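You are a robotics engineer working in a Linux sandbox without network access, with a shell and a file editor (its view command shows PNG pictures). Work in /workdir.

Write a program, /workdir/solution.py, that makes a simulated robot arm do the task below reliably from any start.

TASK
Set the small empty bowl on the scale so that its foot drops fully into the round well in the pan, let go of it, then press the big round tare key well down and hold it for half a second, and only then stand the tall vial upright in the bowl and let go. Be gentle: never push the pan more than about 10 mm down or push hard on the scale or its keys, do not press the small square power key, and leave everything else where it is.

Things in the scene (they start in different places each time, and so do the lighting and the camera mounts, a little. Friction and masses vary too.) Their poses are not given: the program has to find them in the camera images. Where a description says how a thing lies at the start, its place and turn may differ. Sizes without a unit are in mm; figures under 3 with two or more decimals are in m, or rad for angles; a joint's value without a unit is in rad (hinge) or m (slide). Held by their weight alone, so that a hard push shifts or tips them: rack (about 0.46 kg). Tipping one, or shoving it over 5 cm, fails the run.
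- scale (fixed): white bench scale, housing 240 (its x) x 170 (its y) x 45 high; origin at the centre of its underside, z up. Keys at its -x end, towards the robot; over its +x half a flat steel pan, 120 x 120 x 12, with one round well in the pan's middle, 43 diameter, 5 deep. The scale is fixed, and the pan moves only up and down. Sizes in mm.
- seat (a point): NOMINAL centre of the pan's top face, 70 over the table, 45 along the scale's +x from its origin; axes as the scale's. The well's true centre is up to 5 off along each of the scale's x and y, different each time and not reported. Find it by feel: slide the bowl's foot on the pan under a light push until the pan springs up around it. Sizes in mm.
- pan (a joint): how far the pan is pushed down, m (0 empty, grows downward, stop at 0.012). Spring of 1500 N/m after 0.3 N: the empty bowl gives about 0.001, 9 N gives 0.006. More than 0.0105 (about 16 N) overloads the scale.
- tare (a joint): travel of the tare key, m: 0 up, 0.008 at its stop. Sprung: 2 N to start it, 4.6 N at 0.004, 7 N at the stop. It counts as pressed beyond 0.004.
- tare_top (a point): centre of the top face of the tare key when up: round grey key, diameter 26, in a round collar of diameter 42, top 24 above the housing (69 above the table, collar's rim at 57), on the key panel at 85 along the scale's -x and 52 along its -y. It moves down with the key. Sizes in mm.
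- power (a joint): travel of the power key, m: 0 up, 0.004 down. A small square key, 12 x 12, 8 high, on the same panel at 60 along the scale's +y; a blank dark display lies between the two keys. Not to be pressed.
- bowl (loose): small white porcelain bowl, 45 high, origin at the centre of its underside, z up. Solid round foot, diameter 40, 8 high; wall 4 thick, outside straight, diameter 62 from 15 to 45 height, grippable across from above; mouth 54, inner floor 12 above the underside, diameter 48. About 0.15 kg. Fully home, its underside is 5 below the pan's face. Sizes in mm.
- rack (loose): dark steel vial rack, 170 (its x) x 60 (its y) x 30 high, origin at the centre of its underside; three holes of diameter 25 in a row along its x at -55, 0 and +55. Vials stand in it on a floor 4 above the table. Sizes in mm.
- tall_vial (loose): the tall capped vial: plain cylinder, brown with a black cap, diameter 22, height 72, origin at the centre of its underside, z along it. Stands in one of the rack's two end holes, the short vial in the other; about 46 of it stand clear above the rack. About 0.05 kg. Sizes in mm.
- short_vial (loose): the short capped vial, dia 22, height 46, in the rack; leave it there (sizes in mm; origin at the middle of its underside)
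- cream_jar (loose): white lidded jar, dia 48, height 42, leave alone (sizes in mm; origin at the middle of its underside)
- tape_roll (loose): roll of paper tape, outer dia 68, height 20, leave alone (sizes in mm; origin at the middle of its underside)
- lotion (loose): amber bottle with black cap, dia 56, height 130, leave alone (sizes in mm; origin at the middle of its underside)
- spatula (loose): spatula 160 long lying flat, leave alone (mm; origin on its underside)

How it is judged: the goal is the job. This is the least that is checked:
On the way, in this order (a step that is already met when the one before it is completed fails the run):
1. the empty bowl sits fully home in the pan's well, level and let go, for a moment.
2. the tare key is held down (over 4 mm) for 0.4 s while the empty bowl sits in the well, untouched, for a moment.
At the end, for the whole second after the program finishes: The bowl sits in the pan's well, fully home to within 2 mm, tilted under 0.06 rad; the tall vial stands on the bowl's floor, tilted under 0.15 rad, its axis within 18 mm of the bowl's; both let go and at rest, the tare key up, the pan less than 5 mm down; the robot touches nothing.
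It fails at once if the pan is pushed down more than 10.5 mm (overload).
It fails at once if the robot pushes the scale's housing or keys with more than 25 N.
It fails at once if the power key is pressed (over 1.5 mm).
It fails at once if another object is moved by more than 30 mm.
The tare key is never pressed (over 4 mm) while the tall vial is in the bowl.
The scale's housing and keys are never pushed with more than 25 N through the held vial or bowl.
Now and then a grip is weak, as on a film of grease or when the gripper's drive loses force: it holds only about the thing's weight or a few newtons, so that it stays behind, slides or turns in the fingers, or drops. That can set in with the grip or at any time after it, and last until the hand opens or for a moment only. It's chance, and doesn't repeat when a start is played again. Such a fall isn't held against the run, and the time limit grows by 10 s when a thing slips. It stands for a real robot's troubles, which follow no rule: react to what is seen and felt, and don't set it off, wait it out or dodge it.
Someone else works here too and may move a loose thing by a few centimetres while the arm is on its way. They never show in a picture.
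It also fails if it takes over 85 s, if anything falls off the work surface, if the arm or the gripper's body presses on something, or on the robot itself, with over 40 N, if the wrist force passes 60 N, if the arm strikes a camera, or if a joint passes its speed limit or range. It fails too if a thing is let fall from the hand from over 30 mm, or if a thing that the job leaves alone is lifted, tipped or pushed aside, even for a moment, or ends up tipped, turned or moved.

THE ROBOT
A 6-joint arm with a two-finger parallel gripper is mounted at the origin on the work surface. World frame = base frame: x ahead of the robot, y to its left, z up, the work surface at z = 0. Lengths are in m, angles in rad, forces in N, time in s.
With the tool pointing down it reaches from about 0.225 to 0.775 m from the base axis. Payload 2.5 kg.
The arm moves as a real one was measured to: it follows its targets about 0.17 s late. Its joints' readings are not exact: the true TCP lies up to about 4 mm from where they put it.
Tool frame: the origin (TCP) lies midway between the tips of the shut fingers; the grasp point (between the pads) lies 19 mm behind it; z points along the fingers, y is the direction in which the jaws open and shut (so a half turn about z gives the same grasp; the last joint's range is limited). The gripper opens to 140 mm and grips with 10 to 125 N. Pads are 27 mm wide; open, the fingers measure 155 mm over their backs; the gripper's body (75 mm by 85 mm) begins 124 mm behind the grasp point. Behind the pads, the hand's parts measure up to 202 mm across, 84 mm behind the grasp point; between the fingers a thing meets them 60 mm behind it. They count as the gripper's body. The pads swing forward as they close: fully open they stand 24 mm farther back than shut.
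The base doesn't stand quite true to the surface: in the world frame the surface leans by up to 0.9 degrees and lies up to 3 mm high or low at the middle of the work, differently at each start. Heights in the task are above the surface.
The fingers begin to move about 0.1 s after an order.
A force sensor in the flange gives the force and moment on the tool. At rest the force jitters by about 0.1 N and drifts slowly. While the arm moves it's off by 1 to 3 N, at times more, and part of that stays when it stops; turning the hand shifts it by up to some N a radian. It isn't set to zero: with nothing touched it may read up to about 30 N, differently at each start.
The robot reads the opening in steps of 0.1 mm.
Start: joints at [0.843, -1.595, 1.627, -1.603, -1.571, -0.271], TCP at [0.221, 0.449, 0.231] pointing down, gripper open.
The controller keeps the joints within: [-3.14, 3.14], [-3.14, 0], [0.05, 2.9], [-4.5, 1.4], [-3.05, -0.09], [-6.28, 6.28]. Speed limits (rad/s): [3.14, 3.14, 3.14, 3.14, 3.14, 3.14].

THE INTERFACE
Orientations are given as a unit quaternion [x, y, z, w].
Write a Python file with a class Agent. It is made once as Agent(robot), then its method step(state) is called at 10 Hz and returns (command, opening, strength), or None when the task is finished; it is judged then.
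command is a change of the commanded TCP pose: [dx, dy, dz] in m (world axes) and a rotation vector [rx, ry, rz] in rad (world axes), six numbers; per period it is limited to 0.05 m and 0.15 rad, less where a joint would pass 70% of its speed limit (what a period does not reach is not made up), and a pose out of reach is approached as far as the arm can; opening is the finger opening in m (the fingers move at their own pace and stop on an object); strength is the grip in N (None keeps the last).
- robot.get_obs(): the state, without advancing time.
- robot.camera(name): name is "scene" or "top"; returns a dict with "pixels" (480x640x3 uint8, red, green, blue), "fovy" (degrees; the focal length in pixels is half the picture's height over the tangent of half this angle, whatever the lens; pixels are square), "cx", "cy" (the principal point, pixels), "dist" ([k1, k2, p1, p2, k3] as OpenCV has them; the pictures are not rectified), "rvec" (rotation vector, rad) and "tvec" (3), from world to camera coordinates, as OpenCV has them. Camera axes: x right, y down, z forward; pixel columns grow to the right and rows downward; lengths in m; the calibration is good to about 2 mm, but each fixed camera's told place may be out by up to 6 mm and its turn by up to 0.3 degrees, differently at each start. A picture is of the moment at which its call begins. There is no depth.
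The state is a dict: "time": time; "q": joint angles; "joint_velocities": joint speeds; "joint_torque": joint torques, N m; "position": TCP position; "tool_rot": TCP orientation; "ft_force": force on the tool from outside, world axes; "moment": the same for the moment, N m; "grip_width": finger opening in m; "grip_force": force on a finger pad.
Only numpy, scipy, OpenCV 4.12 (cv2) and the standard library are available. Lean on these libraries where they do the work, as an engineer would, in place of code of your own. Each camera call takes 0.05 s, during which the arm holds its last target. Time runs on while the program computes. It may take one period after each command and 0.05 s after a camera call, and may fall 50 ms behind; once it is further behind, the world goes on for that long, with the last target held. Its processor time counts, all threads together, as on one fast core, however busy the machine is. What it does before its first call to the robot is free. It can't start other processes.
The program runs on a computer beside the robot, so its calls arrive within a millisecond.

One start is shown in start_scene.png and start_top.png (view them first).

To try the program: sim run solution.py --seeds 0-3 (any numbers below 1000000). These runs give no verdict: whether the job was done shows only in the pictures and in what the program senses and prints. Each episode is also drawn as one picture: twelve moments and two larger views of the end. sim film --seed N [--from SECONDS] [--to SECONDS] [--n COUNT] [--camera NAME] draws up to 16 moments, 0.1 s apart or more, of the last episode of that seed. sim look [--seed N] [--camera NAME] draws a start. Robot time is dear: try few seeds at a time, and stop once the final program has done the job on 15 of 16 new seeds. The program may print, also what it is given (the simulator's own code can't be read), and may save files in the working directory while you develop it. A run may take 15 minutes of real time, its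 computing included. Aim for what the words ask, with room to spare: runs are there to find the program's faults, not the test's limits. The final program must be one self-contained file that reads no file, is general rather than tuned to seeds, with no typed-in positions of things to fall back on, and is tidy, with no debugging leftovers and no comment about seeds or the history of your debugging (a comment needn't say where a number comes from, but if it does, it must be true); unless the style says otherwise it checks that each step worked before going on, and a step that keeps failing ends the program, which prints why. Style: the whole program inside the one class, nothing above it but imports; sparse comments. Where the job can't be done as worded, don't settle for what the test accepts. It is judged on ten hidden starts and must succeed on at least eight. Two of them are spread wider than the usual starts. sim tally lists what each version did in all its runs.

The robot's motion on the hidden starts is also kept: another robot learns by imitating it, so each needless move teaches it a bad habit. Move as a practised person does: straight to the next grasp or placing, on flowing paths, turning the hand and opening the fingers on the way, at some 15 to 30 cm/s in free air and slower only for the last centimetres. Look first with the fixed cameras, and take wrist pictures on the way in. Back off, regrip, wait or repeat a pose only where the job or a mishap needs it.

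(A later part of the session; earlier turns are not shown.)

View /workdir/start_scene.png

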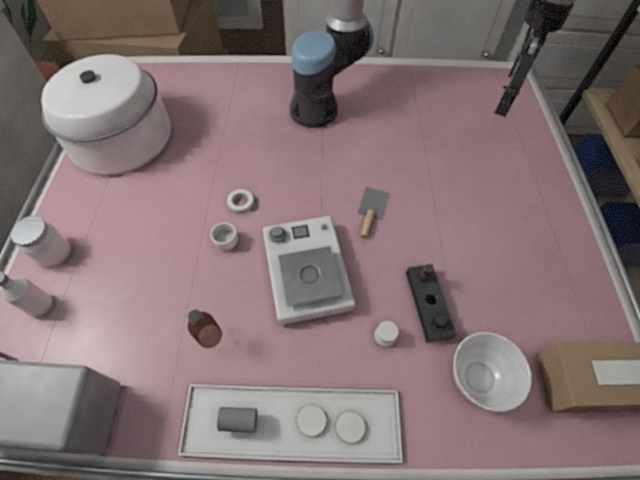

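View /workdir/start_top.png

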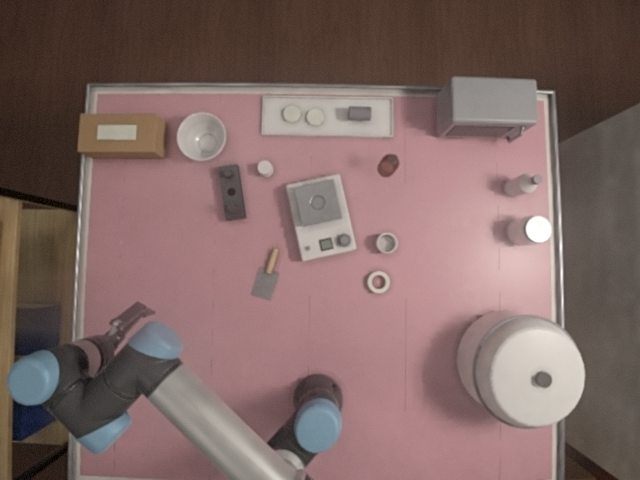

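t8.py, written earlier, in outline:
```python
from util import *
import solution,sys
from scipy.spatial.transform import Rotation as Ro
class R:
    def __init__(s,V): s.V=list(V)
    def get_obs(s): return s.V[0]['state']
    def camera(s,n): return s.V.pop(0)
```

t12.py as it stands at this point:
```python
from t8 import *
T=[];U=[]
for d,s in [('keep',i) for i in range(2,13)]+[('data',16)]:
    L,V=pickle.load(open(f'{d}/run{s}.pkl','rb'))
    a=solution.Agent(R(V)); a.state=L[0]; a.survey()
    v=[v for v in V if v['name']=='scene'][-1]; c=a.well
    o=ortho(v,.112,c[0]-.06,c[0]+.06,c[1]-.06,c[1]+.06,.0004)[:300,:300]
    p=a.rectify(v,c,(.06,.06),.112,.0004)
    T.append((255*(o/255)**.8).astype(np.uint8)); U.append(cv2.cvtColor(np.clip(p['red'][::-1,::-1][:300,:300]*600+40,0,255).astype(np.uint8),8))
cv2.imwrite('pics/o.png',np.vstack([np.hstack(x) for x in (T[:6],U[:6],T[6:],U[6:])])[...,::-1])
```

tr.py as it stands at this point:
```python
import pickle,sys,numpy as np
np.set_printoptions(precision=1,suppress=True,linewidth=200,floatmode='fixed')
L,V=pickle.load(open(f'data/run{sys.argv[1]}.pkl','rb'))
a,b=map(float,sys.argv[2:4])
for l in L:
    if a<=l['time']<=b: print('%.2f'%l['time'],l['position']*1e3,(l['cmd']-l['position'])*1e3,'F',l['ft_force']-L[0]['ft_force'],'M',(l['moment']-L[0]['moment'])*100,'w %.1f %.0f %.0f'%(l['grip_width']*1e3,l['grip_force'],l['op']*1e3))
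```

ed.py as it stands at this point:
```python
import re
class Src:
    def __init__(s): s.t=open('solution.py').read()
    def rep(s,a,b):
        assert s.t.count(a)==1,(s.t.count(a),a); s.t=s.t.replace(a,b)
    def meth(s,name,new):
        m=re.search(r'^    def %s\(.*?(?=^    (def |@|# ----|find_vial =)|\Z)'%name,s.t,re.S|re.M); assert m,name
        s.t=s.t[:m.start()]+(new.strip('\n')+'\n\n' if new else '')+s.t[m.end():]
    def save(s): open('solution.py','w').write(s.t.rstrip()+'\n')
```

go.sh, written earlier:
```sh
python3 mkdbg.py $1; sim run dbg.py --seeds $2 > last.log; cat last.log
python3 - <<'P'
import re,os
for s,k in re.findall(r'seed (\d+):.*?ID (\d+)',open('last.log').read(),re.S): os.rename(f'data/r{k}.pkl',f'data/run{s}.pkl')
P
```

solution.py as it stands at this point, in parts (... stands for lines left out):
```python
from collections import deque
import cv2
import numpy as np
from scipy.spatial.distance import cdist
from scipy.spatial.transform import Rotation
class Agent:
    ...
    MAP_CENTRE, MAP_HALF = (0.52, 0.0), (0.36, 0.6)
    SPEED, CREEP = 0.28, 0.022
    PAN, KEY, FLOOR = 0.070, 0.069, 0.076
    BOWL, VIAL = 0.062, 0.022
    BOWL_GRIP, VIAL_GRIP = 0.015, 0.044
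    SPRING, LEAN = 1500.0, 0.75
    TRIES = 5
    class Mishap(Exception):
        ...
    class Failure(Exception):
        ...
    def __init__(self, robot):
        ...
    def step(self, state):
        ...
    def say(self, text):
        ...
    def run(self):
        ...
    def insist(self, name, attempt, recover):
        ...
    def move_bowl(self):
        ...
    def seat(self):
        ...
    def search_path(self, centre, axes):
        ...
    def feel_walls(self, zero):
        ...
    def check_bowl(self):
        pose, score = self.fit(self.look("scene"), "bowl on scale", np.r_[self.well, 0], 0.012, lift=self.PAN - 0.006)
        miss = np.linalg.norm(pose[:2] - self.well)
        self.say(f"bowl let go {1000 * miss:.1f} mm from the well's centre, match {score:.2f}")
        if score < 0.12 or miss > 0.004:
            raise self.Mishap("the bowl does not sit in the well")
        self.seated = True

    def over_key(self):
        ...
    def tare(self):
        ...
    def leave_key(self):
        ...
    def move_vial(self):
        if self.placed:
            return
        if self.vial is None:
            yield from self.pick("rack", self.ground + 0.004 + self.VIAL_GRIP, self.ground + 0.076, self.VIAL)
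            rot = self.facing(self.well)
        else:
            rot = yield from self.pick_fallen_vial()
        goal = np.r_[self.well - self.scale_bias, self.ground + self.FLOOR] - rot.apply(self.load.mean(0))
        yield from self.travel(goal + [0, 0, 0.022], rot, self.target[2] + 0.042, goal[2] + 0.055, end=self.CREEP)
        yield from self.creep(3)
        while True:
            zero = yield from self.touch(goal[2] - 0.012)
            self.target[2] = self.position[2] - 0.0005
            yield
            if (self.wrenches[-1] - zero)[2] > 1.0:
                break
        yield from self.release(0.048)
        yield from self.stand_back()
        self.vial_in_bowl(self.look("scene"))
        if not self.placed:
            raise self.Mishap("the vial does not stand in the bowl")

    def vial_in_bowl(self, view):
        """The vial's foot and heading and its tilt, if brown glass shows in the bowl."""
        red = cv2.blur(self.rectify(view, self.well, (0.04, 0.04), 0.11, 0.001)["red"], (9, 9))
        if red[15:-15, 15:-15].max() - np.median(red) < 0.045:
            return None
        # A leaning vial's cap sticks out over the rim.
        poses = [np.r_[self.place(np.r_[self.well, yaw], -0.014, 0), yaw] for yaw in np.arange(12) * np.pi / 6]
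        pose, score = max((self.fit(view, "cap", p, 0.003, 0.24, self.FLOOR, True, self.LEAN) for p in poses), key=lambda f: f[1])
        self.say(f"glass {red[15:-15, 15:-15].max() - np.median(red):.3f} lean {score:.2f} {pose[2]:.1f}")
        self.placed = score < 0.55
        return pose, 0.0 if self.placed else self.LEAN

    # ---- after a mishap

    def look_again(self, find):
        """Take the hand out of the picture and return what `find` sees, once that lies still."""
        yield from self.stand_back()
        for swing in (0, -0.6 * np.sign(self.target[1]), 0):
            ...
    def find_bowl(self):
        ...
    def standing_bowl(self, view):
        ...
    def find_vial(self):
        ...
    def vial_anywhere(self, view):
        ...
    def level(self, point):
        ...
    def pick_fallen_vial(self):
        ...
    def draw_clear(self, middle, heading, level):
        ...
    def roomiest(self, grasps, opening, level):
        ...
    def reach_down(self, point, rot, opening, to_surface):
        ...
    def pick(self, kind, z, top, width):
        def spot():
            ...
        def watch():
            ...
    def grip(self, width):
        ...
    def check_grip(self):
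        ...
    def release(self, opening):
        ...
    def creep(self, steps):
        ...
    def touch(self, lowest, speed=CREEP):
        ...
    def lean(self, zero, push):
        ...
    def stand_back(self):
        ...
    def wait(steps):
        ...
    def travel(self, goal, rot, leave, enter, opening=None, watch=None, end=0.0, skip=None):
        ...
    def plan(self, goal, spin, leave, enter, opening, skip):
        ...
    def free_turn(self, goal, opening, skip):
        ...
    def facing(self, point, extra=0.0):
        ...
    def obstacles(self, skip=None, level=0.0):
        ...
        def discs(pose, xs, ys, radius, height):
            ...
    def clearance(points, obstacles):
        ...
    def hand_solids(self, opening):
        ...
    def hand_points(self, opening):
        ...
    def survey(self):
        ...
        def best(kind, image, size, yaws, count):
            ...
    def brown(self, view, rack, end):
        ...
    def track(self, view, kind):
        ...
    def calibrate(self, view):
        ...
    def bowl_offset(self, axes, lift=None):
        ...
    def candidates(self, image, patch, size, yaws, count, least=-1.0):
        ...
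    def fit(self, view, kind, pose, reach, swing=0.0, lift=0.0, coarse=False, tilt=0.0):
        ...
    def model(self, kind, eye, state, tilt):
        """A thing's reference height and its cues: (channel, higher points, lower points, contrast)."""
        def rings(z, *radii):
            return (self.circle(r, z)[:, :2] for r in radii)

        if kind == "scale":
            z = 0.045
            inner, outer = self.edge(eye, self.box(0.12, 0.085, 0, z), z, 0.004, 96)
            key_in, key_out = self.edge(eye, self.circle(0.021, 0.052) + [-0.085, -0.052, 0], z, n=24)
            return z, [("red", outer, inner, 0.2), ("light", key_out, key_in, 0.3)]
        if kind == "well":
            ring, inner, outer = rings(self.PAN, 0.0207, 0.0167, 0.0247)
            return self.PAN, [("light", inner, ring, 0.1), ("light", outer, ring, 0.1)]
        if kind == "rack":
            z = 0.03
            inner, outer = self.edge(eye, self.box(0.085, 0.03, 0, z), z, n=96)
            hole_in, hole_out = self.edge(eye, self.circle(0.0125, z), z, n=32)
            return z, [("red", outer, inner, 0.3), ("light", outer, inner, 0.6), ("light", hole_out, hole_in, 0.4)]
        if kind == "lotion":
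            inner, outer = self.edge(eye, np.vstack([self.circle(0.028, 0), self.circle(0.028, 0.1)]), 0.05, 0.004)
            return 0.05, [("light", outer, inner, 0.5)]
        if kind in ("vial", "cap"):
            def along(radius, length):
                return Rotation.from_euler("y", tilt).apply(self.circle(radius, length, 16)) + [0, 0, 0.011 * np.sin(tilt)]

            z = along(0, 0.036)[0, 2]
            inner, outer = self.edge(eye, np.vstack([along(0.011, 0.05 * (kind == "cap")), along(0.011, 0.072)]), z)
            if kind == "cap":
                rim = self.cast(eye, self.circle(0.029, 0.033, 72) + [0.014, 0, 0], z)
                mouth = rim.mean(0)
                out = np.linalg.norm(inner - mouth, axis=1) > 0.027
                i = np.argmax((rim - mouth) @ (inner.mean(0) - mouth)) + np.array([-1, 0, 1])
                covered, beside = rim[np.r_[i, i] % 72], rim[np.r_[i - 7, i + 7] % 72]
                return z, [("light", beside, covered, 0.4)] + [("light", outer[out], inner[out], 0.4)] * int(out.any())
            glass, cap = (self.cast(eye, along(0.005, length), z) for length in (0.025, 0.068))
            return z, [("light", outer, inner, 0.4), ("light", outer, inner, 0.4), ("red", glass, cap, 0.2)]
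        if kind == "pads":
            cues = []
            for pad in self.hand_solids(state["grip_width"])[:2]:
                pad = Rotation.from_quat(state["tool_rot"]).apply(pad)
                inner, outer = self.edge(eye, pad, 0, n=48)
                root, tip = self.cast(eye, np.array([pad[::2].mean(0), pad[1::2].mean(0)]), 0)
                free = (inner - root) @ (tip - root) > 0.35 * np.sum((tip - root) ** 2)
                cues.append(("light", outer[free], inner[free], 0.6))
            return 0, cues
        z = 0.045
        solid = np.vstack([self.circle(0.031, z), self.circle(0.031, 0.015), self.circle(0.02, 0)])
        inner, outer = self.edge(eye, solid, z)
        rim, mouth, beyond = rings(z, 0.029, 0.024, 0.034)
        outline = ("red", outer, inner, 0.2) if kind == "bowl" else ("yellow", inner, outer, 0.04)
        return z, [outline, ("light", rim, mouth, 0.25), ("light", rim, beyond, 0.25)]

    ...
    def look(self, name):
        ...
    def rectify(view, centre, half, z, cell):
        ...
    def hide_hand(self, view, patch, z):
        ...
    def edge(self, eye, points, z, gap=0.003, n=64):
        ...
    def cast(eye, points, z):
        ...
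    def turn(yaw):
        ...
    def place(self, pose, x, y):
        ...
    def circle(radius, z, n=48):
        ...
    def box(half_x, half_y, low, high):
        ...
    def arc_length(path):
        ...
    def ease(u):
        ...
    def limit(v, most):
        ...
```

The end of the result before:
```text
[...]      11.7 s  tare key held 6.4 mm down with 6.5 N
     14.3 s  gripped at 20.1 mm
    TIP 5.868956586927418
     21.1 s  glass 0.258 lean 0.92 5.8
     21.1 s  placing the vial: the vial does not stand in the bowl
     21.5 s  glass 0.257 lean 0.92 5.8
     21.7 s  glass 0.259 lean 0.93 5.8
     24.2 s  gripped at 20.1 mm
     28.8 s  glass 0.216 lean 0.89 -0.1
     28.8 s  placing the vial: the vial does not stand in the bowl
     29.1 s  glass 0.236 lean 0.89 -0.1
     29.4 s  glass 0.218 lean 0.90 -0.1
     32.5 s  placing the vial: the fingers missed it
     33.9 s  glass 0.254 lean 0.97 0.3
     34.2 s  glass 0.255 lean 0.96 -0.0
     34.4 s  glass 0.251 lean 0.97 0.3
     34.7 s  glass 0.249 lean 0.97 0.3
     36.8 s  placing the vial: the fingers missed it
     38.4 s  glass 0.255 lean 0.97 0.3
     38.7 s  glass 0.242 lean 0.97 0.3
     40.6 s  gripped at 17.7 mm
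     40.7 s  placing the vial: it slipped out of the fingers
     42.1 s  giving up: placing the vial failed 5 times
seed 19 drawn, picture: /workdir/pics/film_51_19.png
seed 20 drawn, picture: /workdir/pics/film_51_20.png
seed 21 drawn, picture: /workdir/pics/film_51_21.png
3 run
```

```bash
cd /workdir; cp data/run19.pkl data/run20.pkl data/run21.pkl data/run1[3-8].pkl keep/; cat > t12.py <<'E'
from t8 import *
T=[];U=[]
for s,ts in [(19,(25.5,35.2,44)),(20,(22.6,29.9,38.2,45.5,54.7)),(21,(21.1,28.8,33.9,38.4))]:
    L,V=pickle.load(open(f'keep/run{s}.pkl','rb'))
    a=solution.Agent(R(V)); a.state=L[0]; a.survey()
    for t in ts:
      v=min(V,key=lambda v:abs(v['state']['time']-t)); c=a.well
      o=ortho(v,.112,c[0]-.06,c[0]+.06,c[1]-.06,c[1]+.06,.0004)[:300,:300]
      p=a.rectify(v,c,(.06,.06),.112,.0004)
      T.append((255*(o/255)**.8).astype(np.uint8)); U.append(cv2.cvtColor(np.clip(p['red'][::-1,::-1][:300,:300]*600+40,0,255).astype(np.uint8),8))
cv2.imwrite('pics/o.png',np.vstack([np.hstack(x) for x in (T[:6],U[:6],T[6:],U[6:])])[...,::-1])
E
python3 t12.py;  python3 tr.py 19 3.7 4.6 | cut -c1-130
```

View /workdir/pics/o.png

```text
3.71 [483.2 324.8  15.4] [ 0.1  0.0 -0.4] F [ 0.8  0.2 -0.1] M [15.8 -2.4  0.2] w 90.0 0 51
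3.81 [483.3 324.8  15.1] [ 0.0  0.0 -0.1] F [ 0.9  0.2 -0.1] M [15.8 -3.4 -0.9] w 67.7 0 51
3.91 [483.6 325.0  15.4] [-0.3 -0.1  6.6] F [ 0.6 -0.9  4.3] M [11.8  1.6  2.5] w 60.1 31 51
4.01 [483.3 324.9  15.7] [ 0.0 -0.0 20.3] F [ 0.6 -0.7 -1.4] M [-16.7 -37.7  32.2] w 59.2 35 51
4.11 [483.0 324.7  19.8] [ 2.1 -2.1 37.0] F [ 0.7 -1.3 -3.3] M [15.7 -4.1  1.3] w 60.1 10 51
4.21 [483.3 324.6  30.2] [  9.1 -10.8  51.9] F [ 0.4  0.5 -2.8] M [21.4 -2.3  1.0] w 60.2 6 51
4.31 [484.9 323.0  47.0] [ 19.5 -23.9  55.6] F [ 0.5  1.7 -1.1] M [41.8 -2.9  1.8] w 57.3 0 51
4.41 [490.3 317.1  68.6] [ 7.1 -9.0 41.0] F [0.1 0.5 0.5] M [26.9  5.0 -0.2] w 51.0 0 51
4.51 [498.1 308.0  89.2] [-0.8  0.0 34.3] F [ 2.2 -0.9  0.3] M [ -7.9 -23.9   1.6] w 51.0 0 51
```

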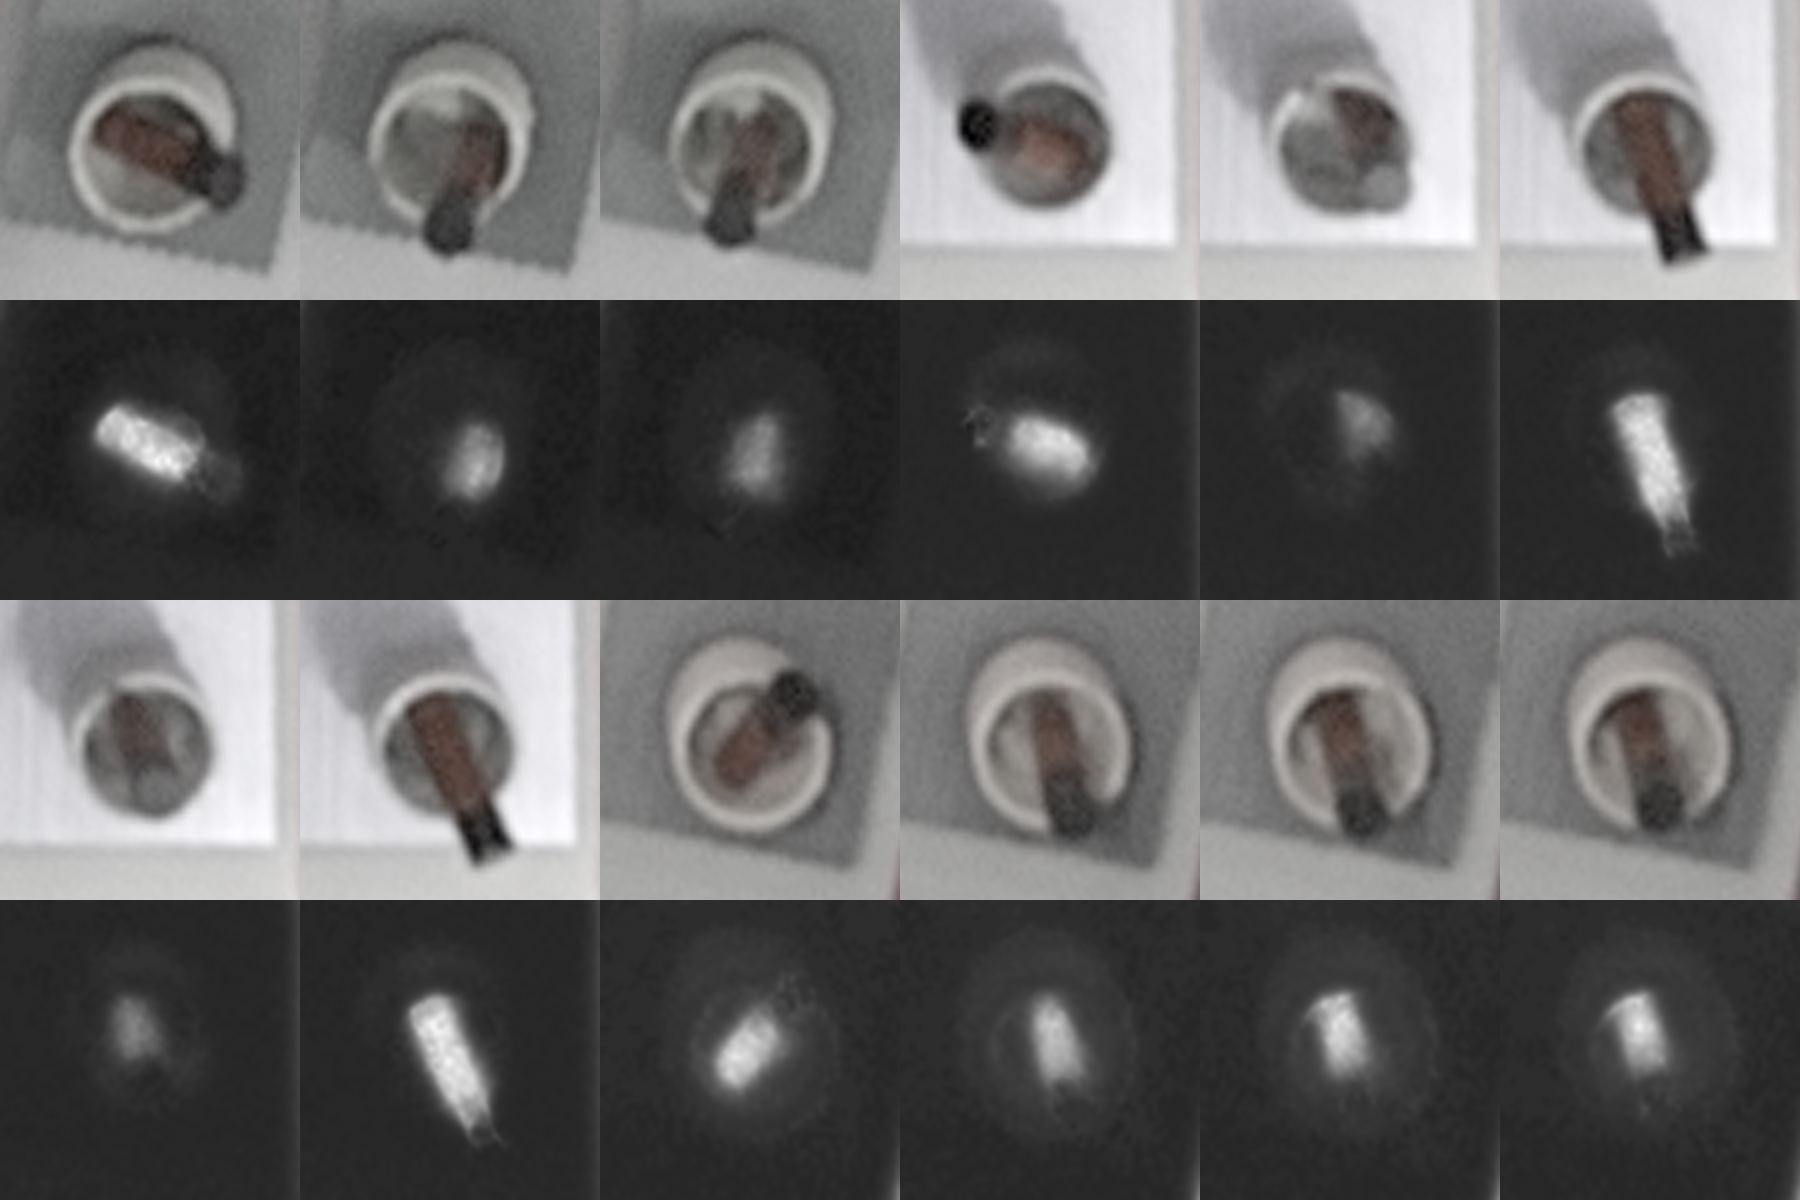

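```bash
cd /workdir; python3 - <<'E'
from ed import Src
s=Src()
i=s.t.index('        if kind in ("vial", "cap"):'); j=s.t.index('        if kind == "pads":')
s.t=s.t[:i]+'''        if kind.startswith("vial"):
            def part(radius, *lengths):
                points = np.vstack([self.circle(radius, length, 16) for length in lengths])
                return Rotation.from_euler("y", tilt).apply(points) + [0, 0, 0.011 * np.sin(tilt)]

            z = part(0, 0.036)[0, 2]
            inner, outer = self.edge(eye, part(0.011, 0, 0.072), z)
            glass, cap = (self.cast(eye, part(0.005, length), z) for length in (0.025, 0.068))
            if kind == "vial":
                return z, [("light", outer, inner, 0.4)] * 2 + [("red", glass, cap, 0.2)]
            glass_in, glass_out = self.edge(eye, part(0.009, 0, 0.04), z, 0.006)
            return z, [("light", outer, inner, 0.4), ("red", glass_in, glass_out, 0.12), ("red", glass, cap, 0.2)]
'''+s.t[j:]
s.meth('vial_in_bowl','''
    def vial_in_bowl(self, view):
        """The vial's foot and heading and its tilt, if brown glass shows in the bowl."""
        red = cv2.blur(self.rectify(view, self.well, (0.04, 0.04), 0.11, 0.001)["red"], (9, 9))
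        if red[15:-15, 15:-15].max() - np.median(red) < 0.045:
            return None
        upright, match = self.fit(view, "vial in bowl", np.r_[self.well, 0], 0.012, lift=self.FLOOR)
        feet = [np.r_[self.place(np.r_[self.well, yaw], -0.014, 0), yaw] for yaw in np.arange(12) * np.pi / 6]
        leaning, other = max((self.fit(view, "vial in bowl", p, 0.003, 0.24, self.FLOOR, True, self.LEAN) for p in feet), key=lambda f: f[1])
        self.say(f"upright {match:.2f} {1000*np.linalg.norm(upright[:2]-self.well):.0f} lean {other:.2f} {leaning[2]:.1f} {1000*np.linalg.norm(leaning[:2]-self.well):.0f} diff {other-match:.2f}")
        self.placed = other < match + 0.05
        return (upright, 0.0) if self.placed else (leaning, self.LEAN)
''')
s.save()
E
cat > t13.py <<'E'
from t8 import *
for lab,S in (('UP',[(i,99) for i in list(range(2,13))+[16]]+[(19,35.2),(19,44),(20,29.9),(20,45.5),(21,28.8),(21,33.9),(21,38.4)]),('LEAN',[(19,25.5),(20,22.6),(20,38.2),(20,54.7),(21,21.1)])):
  print(lab)
  for s,t in S:
    L,V=pickle.load(open(f'keep/run{s}.pkl','rb'))
    a=solution.Agent(R(V)); a.state=L[0]; a.survey()
    v=min(V,key=lambda v:abs(v['state']['time']-t)); print(s,end=''); a.vial_in_bowl(v)
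E
python3 t13.py
```

```text
UP
2  0.0 s  upright 0.60 4 lean 0.58 5.7 14 diff -0.02
3  0.0 s  upright 0.64 3 lean 0.61 1.1 17 diff -0.03
4  0.0 s  upright 0.38 2 lean 0.31 1.1 17 diff -0.07
5  0.0 s  upright 0.60 3 lean 0.51 -0.1 9 diff -0.09
6  0.0 s  upright 0.38 5 lean 0.35 0.3 16 diff -0.03
7  0.0 s  upright 0.60 3 lean 0.49 -0.1 13 diff -0.11
8  0.0 s  upright 0.49 2 lean 0.37 3.0 11 diff -0.12
9  0.0 s  upright 0.57 2 lean 0.41 5.4 16 diff -0.16
10  0.0 s  upright 0.40 2 lean 0.36 3.8 13 diff -0.04
11  0.0 s  upright 0.41 4 lean 0.49 6.1 11 diff 0.08
12  0.0 s  upright 0.50 3 lean 0.45 0.8 12 diff -0.05
16  0.0 s  upright 0.56 6 lean 0.52 0.5 14 diff -0.05
19  0.0 s  upright 0.74 14 lean 0.63 -0.3 24 diff -0.11
19  0.0 s  upright 0.62 10 lean 0.53 5.6 23 diff -0.09
20  0.0 s  upright 0.57 9 lean 0.50 0.2 12 diff -0.07
20  0.0 s  upright 0.58 3 lean 0.48 0.4 9 diff -0.10
21  0.0 s  upright 0.79 6 lean 0.66 3.8 11 diff -0.13
21  0.0 s  upright 0.81 2 lean 0.68 3.8 14 diff -0.13
21  0.0 s  upright 0.82 2 lean 0.65 3.9 14 diff -0.17
LEAN
19  0.0 s  upright 0.54 11 lean 0.82 4.8 18 diff 0.28
20  0.0 s  upright 0.60 8 lean 0.74 0.8 16 diff 0.14
20  0.0 s  upright 0.79 18 lean 0.83 3.3 10 diff 0.04
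20  0.0 s  upright 0.78 15 lean 0.84 3.4 10 diff 0.06
21  0.0 s  upright 0.53 12 lean 0.77 6.0 19 diff 0.24
```

```bash
cd /workdir; python3 - <<'E'
from ed import Src
s=Src()
i=s.t.index('        self.say(f"upright'); j=s.t.index('        return (upright, 0.0)')
s.t=s.t[:i]+'''        # A leaning vial shows most of its glass, so it matches far better than an upright one ever does.
        self.placed = other < (match + 0.72) / 2
        self.say(f"vial in the bowl: match {match:.2f} upright, {other:.2f} leaning")
'''+s.t[j:]
s.t=s.t.replace("so it matches far better than an upright one ever does.","so that match has to be good as well as the better one.") if False else s.t.replace("so it matches far better than an upright one ever does.","so only a strong match counts as leaning.")
s.rep("miss > 0.004:","miss > 0.0045:")
s.save()
E
python3 - <<'E'
import pickle,numpy as np
for s in range(2,22):
    L,V=pickle.load(open(f'/workdir/keep/run{s}.pkl','rb'))
    K=[l for l in L if l['op']==0 and l['grip_width']<.001 and l['position'][2]<.086]
    if not K: continue
    z=np.array([l['position'][2] for l in K]); m=np.array([l['moment'][:2] for l in K]); f=np.array([l['ft_force'][2] for l in K]); t=np.array([l['time'] for l in K])
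    f-=np.median(f[1:4]); i=np.argmax(f>1.6); lo=z.min()
    print(s,'depth %.1f..%.1f'%((z[i]-lo)*1e3,(z[i-1]-lo)*1e3),'hold %.2f'%np.ptp(t[z<z[i]-.004]) if (z<z[i]-.004).any() else None, f[i-2:i+3].round(1), 'top %.1f'%(z[i]*1e3))
E
sh go.sh solution.py 22-25 2 "{.062:None}" 2 | grep -v -e ID
```

```text
2 depth 6.2..8.4 hold 1.10 [0.5 0.2 2.1 3.  4.3] top 66.9
3 depth 5.2..7.3 hold 1.00 [ 0.1 -0.1  3.1  3.7  5.1] top 64.8
4 depth 5.4..7.5 hold 1.00 [-0.   0.3  2.9  3.9  4.6] top 71.3
5 depth 4.7..6.8 hold 0.90 [0.4 0.9 3.4 4.5 4.7] top 67.0
6 depth 5.7..7.9 hold 1.10 [0.  0.4 2.7 3.8 5.5] top 71.3
7 depth 4.8..6.9 hold 1.00 [-0.2 -0.4  2.6  4.5  5. ] top 69.2
8 depth 6.3..8.5 hold 1.10 [ 0.8 -0.3  1.8  3.8  4.4] top 69.1
9 depth 4.7..6.8 hold 1.00 [-0.2 -0.6  2.6  4.6  4.6] top 67.0
10 depth 5.3..7.4 hold 1.00 [-0.1 -0.6  2.4  4.2  4.1] top 69.1
11 depth 4.0..6.1 None [-0.2  0.7  3.2  4.6  5.1] top 64.8
12 depth 4.8..6.9 hold 1.00 [0.5 0.7 2.9 4.5 5.1] top 69.1
13 depth 3.9..6.0 None [ 0.1 -0.1  3.3  4.8  4.9] top 67.0
14 depth 5.5..7.6 hold 1.00 [0.2 0.1 2.9 3.4 4.5] top 69.1
15 depth 0.0..50.8 None [] top 15.1
16 depth 6.0..8.2 hold 1.10 [ 1.  -0.4  2.1  3.3  4.3] top 71.3
17 depth 3.5..5.6 None [-0.5 -0.4  2.7  4.5  5. ] top 67.0
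18 depth 6.2..8.4 hold 1.10 [-0.5 -0.4  1.8  2.5  3.8] top 71.3
19 depth 5.4..7.6 hold 1.00 [-0.1  0.3  3.   4.3  4.2] top 69.1
20 depth 5.3..7.4 hold 1.00 [-0.6 -0.2  2.1  3.   3.8] top 71.3
21 depth 4.6..6.8 hold 0.90 [0.  0.3 3.  4.1 5.5] top 71.3
seed 22: ran (24.28 s, 0.18 s of it while the program computed)
  peaks (forces smoothed over 0.04 s; joint_speed as a share of its limit): {'wrist_N': 6.46, 'joint_speed': 0.45}
  printed:
      4.0 s  gripped at 61.2 mm
      4.4 s  seating the bowl: it slipped out of the fingers
      7.9 s  gripped at 59.2 mm
     12.4 s  the foot dropped 4.6 mm into the well
     14.1 s  bowl let go 1.3 mm from the well's centre, match 0.52
     16.2 s  tare key held 6.3 mm down with 6.1 N
     18.6 s  gripped at 20.2 mm
    INJECT 21.0 [0.6408 0.0272 0.1408]
     22.9 s  vial in the bowl: match 0.49 upright, 0.44 leaning
     22.9 s  done
seed 23: ran (22.08 s, 0.18 s of it while the program computed)
  peaks (forces smoothed over 0.04 s; joint_speed as a share of its limit): {'wrist_N': 6.44, 'joint_speed': 0.41}; upsets: ['bowl was moved 27 mm at 1.8 s']
  printed:
      1.8 s  the bowl has moved by 27 mm
      5.2 s  gripped at 59.4 mm
     10.4 s  the foot dropped 4.6 mm into the well
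     12.1 s  bowl let go 2.6 mm from the well's centre, match 0.57
     14.0 s  tare key held 6.3 mm down with 5.9 N
     16.3 s  gripped at 20.4 mm
    INJECT 18.8 [ 0.5778 -0.0162  0.1393]
     20.7 s  vial in the bowl: match 0.49 upright, 0.51 leaning
     20.7 s  done
seed 24: ran (55.03 s, 0.18 s of it while the program computed)
  peaks (forces smoothed over 0.04 s; joint_speed as a share of its limit): {'wrist_N': 12.0, 'joint_speed': 0.39}; upsets: ['bowl was moved 35 mm at 2.6 s']
  printed:
      2.7 s  the bowl has moved by 34 mm
      4.4 s  gripped at 60.6 mm
      8.7 s  the foot dropped 4.6 mm into the well
     10.4 s  bowl let go 1.3 mm from the well's centre, match 0.48
     12.5 s  tare key held 6.4 mm down with 6.0 N
     15.5 s  gripped at 20.5 mm
    INJECT 16.8 [0.4803 0.2276 0.1931]
     17.2 s  placing the vial: it slipped out of the fingers
     26.2 s  gripped at 70.7 mm
     27.9 s  placing the vial: it lay too close to something and has been moved clear
     34.9 s  gripped at 70.6 mm
     36.0 s  placing the vial: it lay too close to something and has been moved clear
     43.0 s  gripped at 70.7 mm
     44.1 s  placing the vial: it lay too close to something and has been moved clear
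     51.0 s  gripped at 70.6 mm
     52.1 s  placing the vial: it lay too close to something and has been moved clear
     53.7 s  giving up: placing the vial failed 5 times
seed 25: ran (31.32 s, 0.17 s of it while the program computed)
  peaks (forces smoothed over 0.04 s; joint_speed as a share of its limit): {'wrist_N': 7.06, 'joint_speed': 0.47}
  printed:
      4.6 s  gripped at 61.4 mm
      9.0 s  the foot dropped 5.0 mm into the well
     10.7 s  bowl let go 0.9 mm from the well's centre, match 0.67
     12.6 s  tare key held 6.3 mm down with 5.3 N
     16.2 s  gripped at 20.1 mm
    INJECT 17.3 [0.5528 0.2468 0.1766]
     17.7 s  placing the vial: it slipped out of the fingers
     23.8 s  gripped at 19.6 mm
     30.0 s  vial in the bowl: match 0.59 upright, 0.53 leaning
     30.0 s  done
seed 22 drawn, picture: /workdir/pics/film_55_22.png
seed 23 drawn, picture: /workdir/pics/film_55_23.png
seed 24 drawn, picture: /workdir/pics/film_55_24.png
seed 25 drawn, picture: /workdir/pics/film_55_25.png
4 run
```

```bash
cd /workdir; python3 tr.py 22 3.7 4.6 | cut -c1-130; python3 tr.py 22 7.6 8.6 | cut -c1-130; python3 tr.py 23 1.6 5.2 | cut -c1-60; python3 tr.py 24 22 30 | cut -c1-130 | awk 'NR%2'; sim film --seed 24 --from 17 --to 37 --n 16
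```

View /workdir/pics/film_55_24.png

View /workdir/pics/film_55_25.png

```text
3.78 [587.9 302.7  15.2] [ 0.0  0.0 -0.2] F [0.8 2.2 0.8] M [ 32.1  44.8 -29.2] w 90.0 0 51
3.88 [587.9 302.7  15.1] [ 0.0  0.0 -0.1] F [0.8 1.8 0.5] M [ 31.2  47.7 -29.9] w 67.7 0 51
3.98 [588.2 302.7  15.4] [-0.3 -0.0  6.6] F [1.2 1.9 4.1] M [ 21.7  53.0 -28.6] w 61.2 31 51
4.08 [587.9 302.6  15.7] [ 0.0 -0.0 20.3] F [ 1.0  1.8 -0.3] M [ 26.9  48.4 -20.0] w 61.0 30 51
4.18 [587.6 302.5  19.7] [ 0.9 -3.0 37.0] F [ 0.1  1.8 -2.7] M [ 30.1  51.2 -29.3] w 59.3 27 51
4.28 [587.7 302.3  30.0] [  2.8 -15.3  51.4] F [-0.2  2.5 -2.2] M [ 35.7  50.2 -26.9] w 59.7 15 51
4.38 [588.3 299.9  46.8] [ 1.1 -6.5 41.6] F [ 0.7  2.4 -0.9] M [ 44.8  52.0 -28.7] w 52.1 0 51
4.48 [589.9 293.7  67.3] [-0.5 -0.2 35.2] F [0.1 1.9 0.8] M [ 14.4  45.4 -27.1] w 51.0 0 51
4.58 [590.0 292.7  81.9] [-0.6  0.8 41.6] F [ 0.0  1.2 -0.7] M [ 27.5  54.6 -30.0] w 51.0 0 51
7.63 [587.6 302.1  16.9] [ 0.1  0.1 -1.9] F [-0.1  2.5  0.4] M [ 32.8  50.2 -26.1] w 90.0 0 51
7.73 [587.7 302.1  15.5] [ 0.1  0.0 -0.5] F [-0.2  2.8 -0.1] M [ 35.2  49.6 -25.4] w 90.0 0 51
7.83 [587.7 302.1  15.2] [ 0.0  0.0 -0.2] F [0.0 2.6 0.2] M [ 33.9  50.1 -26.9] w 67.7 0 51
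7.93 [587.9 302.1  15.3] [-0.2 -0.0  6.7] F [-0.5  2.2  4.9] M [ 17.2  64.9 -25.9] w 59.2 32 51
8.03 [587.7 302.1  15.6] [ 0.1 -0.0 20.4] F [-0.5  2.2 -2.1] M [ 30.8  51.2 -26.5] w 59.2 32 51
8.13 [587.4 302.0  19.6] [ 0.9 -3.0 37.1] F [ 0.1  2.4 -2.2] M [ 32.3  53.7 -29.1] w 59.2 32 51
8.23 [587.5 301.7  30.0] [  2.9 -15.2  51.5] F [-0.3  1.9 -1.9] M [ 36.4  53.6 -28.9] w 59.2 32 51
8.33 [588.1 299.4  46.7] [  5.5 -32.5  54.4] F [ 0.4  3.4 -3.8] M [ 49.2  55.2 -26.3] w 59.2 32 51
8.43 [589.8 291.1  68.0] [  7.7 -47.7  47.6] F [-0.4  3.7 -2.5] M [ 48.7  56.9 -25.6] w 59.2 32 51
8.53 [592.7 275.8  88.6] [  9.1 -58.0  37.7] F [-0.4  2.4 -1.8] M [ 41.7  54.3 -27.1] w 59.2 32 51
1.68 [422.4 353.8 188.2] [ 41.3 -19.9 -15.0] F [-1.2 -2.8  0
1.83 [442.6 344.1 181.0] [ 29.2 -13.7 -10.7] F [-1.7 -3.0 -0
1.98 [459.0 336.2 174.9] [ 26.3 -11.1  -9.3] F [-1.8 -4.1 -0
2.13 [469.9 331.3 171.0] [ 29.2 -11.2 -10.2] F [-3.2 -3.4 -0
2.28 [482.5 326.3 166.6] [ 30.2 -10.9 -10.6] F [-2.3 -3.2  1
2.43 [496.0 321.4 161.9] [ 29.9 -10.3 -10.6] F [-3.0 -3.2  0
2.58 [509.5 316.6 157.2] [ 30.0 -10.0 -10.9] F [-2.6 -4.1  1
2.73 [522.8 312.1 152.4] [ 30.4  -9.8 -11.4] F [-3.6 -4.2  1
2.88 [536.4 307.7 147.4] [ 30.7  -9.4 -12.1] F [-4.0 -4.9  0
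3.03 [550.1 303.4 142.2] [ 30.8  -9.1 -13.0] F [-5.1 -4.0 -0
3.18 [563.9 299.3 136.6] [ 31.6  -9.4 -13.9] F [-6.1 -4.3  0
3.33 [577.8 295.3 130.6] [ 31.0  -9.4 -14.3] F [-6.0 -3.5  0
3.48 [592.1 291.0 124.2] [ 29.6  -9.1 -14.5] F [-5.8 -3.2  0
3.63 [605.7 286.9 117.8] [ 28.7  -8.9 -15.4] F [-6.8 -3.7  0
3.78 [618.7 282.9 111.2] [ 28.5  -9.0 -18.2] F [-6.9 -3.2  0
3.93 [631.5 279.0 104.0] [ 26.4  -8.2 -22.3] F [-7.6 -4.1  0
4.08 [644.2 275.0  95.0] [ 17.9  -5.3 -27.2] F [-7.7 -3.6  1
4.23 [654.9 271.8  83.9] [  7.1  -2.1 -32.0] F [-6.5 -3.0  0
4.38 [660.4 270.1  70.6] [  1.6  -0.4 -39.1] F [-7.5 -3.7  0
4.53 [661.9 269.8  55.1] [  0.1  -0.1 -37.2] F [-6.6 -2.7  0
4.63 [662.3 269.7  41.1] [ -0.2  -0.1 -26.1] F [-7.2 -3.4  0
4.73 [662.0 269.7  27.0] [  0.0   0.0 -12.0] F [-7.3 -3.6 -0
4.83 [661.9 269.6  19.0] [ 0.2  0.1 -4.0] F [-7.6 -3.2 -0.4]
4.93 [661.9 269.6  16.2] [ 0.1  0.0 -1.2] F [-7.1 -3.7  0.6]
5.03 [662.0 269.6  15.3] [ 0.1  0.0 -0.3] F [-7.1 -2.9  0.5]
5.13 [662.0 269.7  15.1] [ 0.0  0.0 -0.1] F [-7.5 -3.3  0.7]
22.03 [646.3 293.6  85.9] [  3.7   6.4 -38.1] F [0.7 1.0 1.3] M [ 8.9 -2.4 -0.3] w 90.0 0 90
22.23 [649.7 299.3  56.5] [  0.3   0.7 -29.8] F [-0.4  0.3  0.6] M [ 2.4 -0.2  0.1] w 90.0 0 90
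22.43 [649.9 299.9  32.9] [  0.1   0.1 -13.6] F [-0.8  0.7 -0.4] M [ 1.2  1.1 -0.5] w 90.0 0 90
22.63 [649.9 300.0  21.3] [ 0.1  0.0 -2.0] F [-0.3  1.1 -0.8] M [ 3.1 -0.2 -1.6] w 90.0 0 90
22.83 [650.0 300.0  19.4] [ 0.0  0.0 -0.2] F [-0.4  0.9 -0.2] M [ 2.8  0.1 -0.6] w 90.0 0 90
23.03 [650.0 300.0  19.3] [ 0.0  0.0 -0.8] F [-0.8  0.9 -0.1] M [ 2.1  1.6 -2.9] w 90.0 0 90
23.23 [650.0 300.0  18.7] [-0.0 -0.0 -1.9] F [-0.0  1.0  0.1] M [3.3 0.1 0.3] w 90.0 0 90
23.43 [650.0 300.0  17.3] [-0.0  0.0 -2.0] F [-0.3  0.9  0.7] M [ 1.5  0.7 -0.5] w 90.0 0 90
23.63 [650.0 300.0  15.7] [-0.0  0.0 -2.1] F [-0.8  0.5  0.7] M [ 0.6  1.7 -0.0] w 90.0 0 90
23.83 [650.0 300.0  14.1] [ 0.0  0.0 -2.1] F [-0.3  0.6  0.3] M [ 1.6  1.7 -0.8] w 90.0 0 90
24.03 [650.0 300.0  12.5] [-0.0 -0.0 -2.1] F [-0.1  0.8  0.2] M [1.4 1.7 1.1] w 90.0 0 90
24.23 [650.0 300.0  10.9] [-0.0  0.0 -2.1] F [-0.8  0.7  0.1] M [ 1.8  1.1 -1.1] w 90.0 0 90
24.43 [650.0 300.0   9.3] [-0.0  0.0 -2.1] F [-0.9  0.9  0.2] M [ 2.3  0.3 -0.6] w 90.0 0 90
24.63 [650.0 300.0   7.7] [-0.0  0.0 -2.1] F [0.0 1.0 0.2] M [ 1.7  1.6 -1.6] w 90.0 0 90
24.83 [650.0 300.0   6.1] [ 0.0  0.0 -2.1] F [ 0.1  0.9 -0.3] M [1.8 1.1 0.3] w 90.0 0 90
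25.03 [650.0 300.0   4.5] [ 0.0  0.0 -2.1] F [-0.2  0.4  0.5] M [1.8 0.0 2.1] w 90.0 0 90
25.23 [650.0 300.0   2.9] [ 0.0  0.0 -2.1] F [-0.6  0.3  0.6] M [ 0.6  0.3 -1.2] w 90.0 0 90
25.43 [650.0 300.0   1.3] [-0.0  0.0 -2.1] F [ 0.1  0.0 -0.1] M [0.2 0.3 1.0] w 90.0 0 90
25.63 [650.0 300.0  -0.3] [-0.0  0.0 -2.1] F [-0.2  0.5  0.5] M [ 2.2  0.5 -0.5] w 90.0 0 90
25.83 [650.0 300.0  -0.7] [-0.0 -0.0  3.4] F [-2.9 -1.1  6.4] M [-27.8 106.0  12.1] w 90.0 3 90
26.03 [650.0 300.0   2.1] [-0.1 -0.0  0.6] F [-0.8  0.7  0.1] M [ 2.9  0.1 -0.8] w 90.0 0 61
26.23 [650.0 300.1   2.9] [ 0.0 -0.1  6.8] F [-6.0  0.9  3.5] M [11.7 96.2  1.7] w 70.7 31 61
26.43 [649.7 299.9   7.5] [ 0.3  0.1 37.3] F [-0.4  0.1 -2.0] M [ 3.1  0.6 -0.0] w 70.6 31 61
26.63 [650.0 300.0  34.1] [-0.0  8.3 33.1] F [-1.1  1.6 -1.4] M [ 4.3 -2.7  1.0] w 70.6 31 61
26.83 [650.5 305.5  61.0] [ -0.5  18.9 -11.1] F [ 0.5  0.2 -0.0] M [-3.4 -1.7  0.2] w 70.6 31 61
27.03 [650.3 319.9  54.6] [ -0.3   9.6 -31.6] F [-1.1  0.4 -0.0] M [ 9.0  1.3 -0.3] w 70.6 31 61
27.23 [650.0 328.0  30.2] [ -0.0   2.0 -23.4] F [-0.4  0.4  0.0] M [4.3 1.4 1.9] w 70.6 31 61
27.43 [649.8 329.7  11.5] [ 0.2  0.3 -6.8] F [-1.1  1.0 -0.6] M [ 2.5  1.0 -1.9] w 70.6 31 61
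27.63 [649.9 329.9   5.4] [ 0.1  0.1 -0.6] F [-0.4  0.2 -0.4] M [2.1 1.0 0.5] w 70.6 31 61
27.83 [649.9 330.0   4.7] [0.1 0.0 0.0] F [-0.3  0.1  0.2] M [1.8 2.1 0.5] w 70.6 31 90
28.03 [649.9 330.0   5.2] [ 0.1  0.0 20.5] F [-0.8  0.2  0.3] M [-0.8  1.8  0.9] w 90.0 0 90
28.23 [649.8 329.9  19.9] [-0.2 -0.1 54.8] F [-1.0  1.2 -2.2] M [ 3.9 -1.8 -0.9] w 90.0 0 90
28.43 [650.0 329.9  60.5] [-4.7 -2.3 70.0] F [-0.8  0.9  0.1] M [ 4.2 -1.2  0.0] w 90.0 0 90
28.63 [647.1 328.4 114.5] [-12.3  -6.1  64.6] F [ 1.5  1.4 -0.5] M [ 5.7 -5.6  0.4] w 90.0 0 90
28.83 [638.3 323.9 165.1] [-21.0 -10.5  47.8] F [ 0.0  1.3 -0.7] M [ 6.9 -2.8 -0.5] w 90.0 0 90
29.03 [622.6 315.9 203.0] [-28.1 -14.1  15.4] F [-0.3  1.7  0.8] M [ 4.7 -2.7 -0.3] w 90.0 0 90
29.23 [601.6 305.3 217.1] [-13.9  -6.9 -13.8] F [-1.6  0.6  1.4] M [-0.7  6.3 -1.2] w 90.0 0 90
29.43 [589.9 299.5 207.4] [-2.4 -1.2 -7.4] F [ 0.3  0.6 -0.3] M [-0.3  5.8  3.5] w 90.0 0 90
29.63 [587.8 298.4 200.9] [-0.2 -0.1 -0.9] F [-0.3  0.5 -0.4] M [ 1.1 -0.2 -0.5] w 90.0 0 90
29.88 [587.6 298.3 200.0] [-0.0 -0.0 -0.0] F [-0.4  0.9 -0.3] M [ 2.9  1.3 -0.8] w 90.0 0 90
picture: /workdir/pics/part_1_24.png
```

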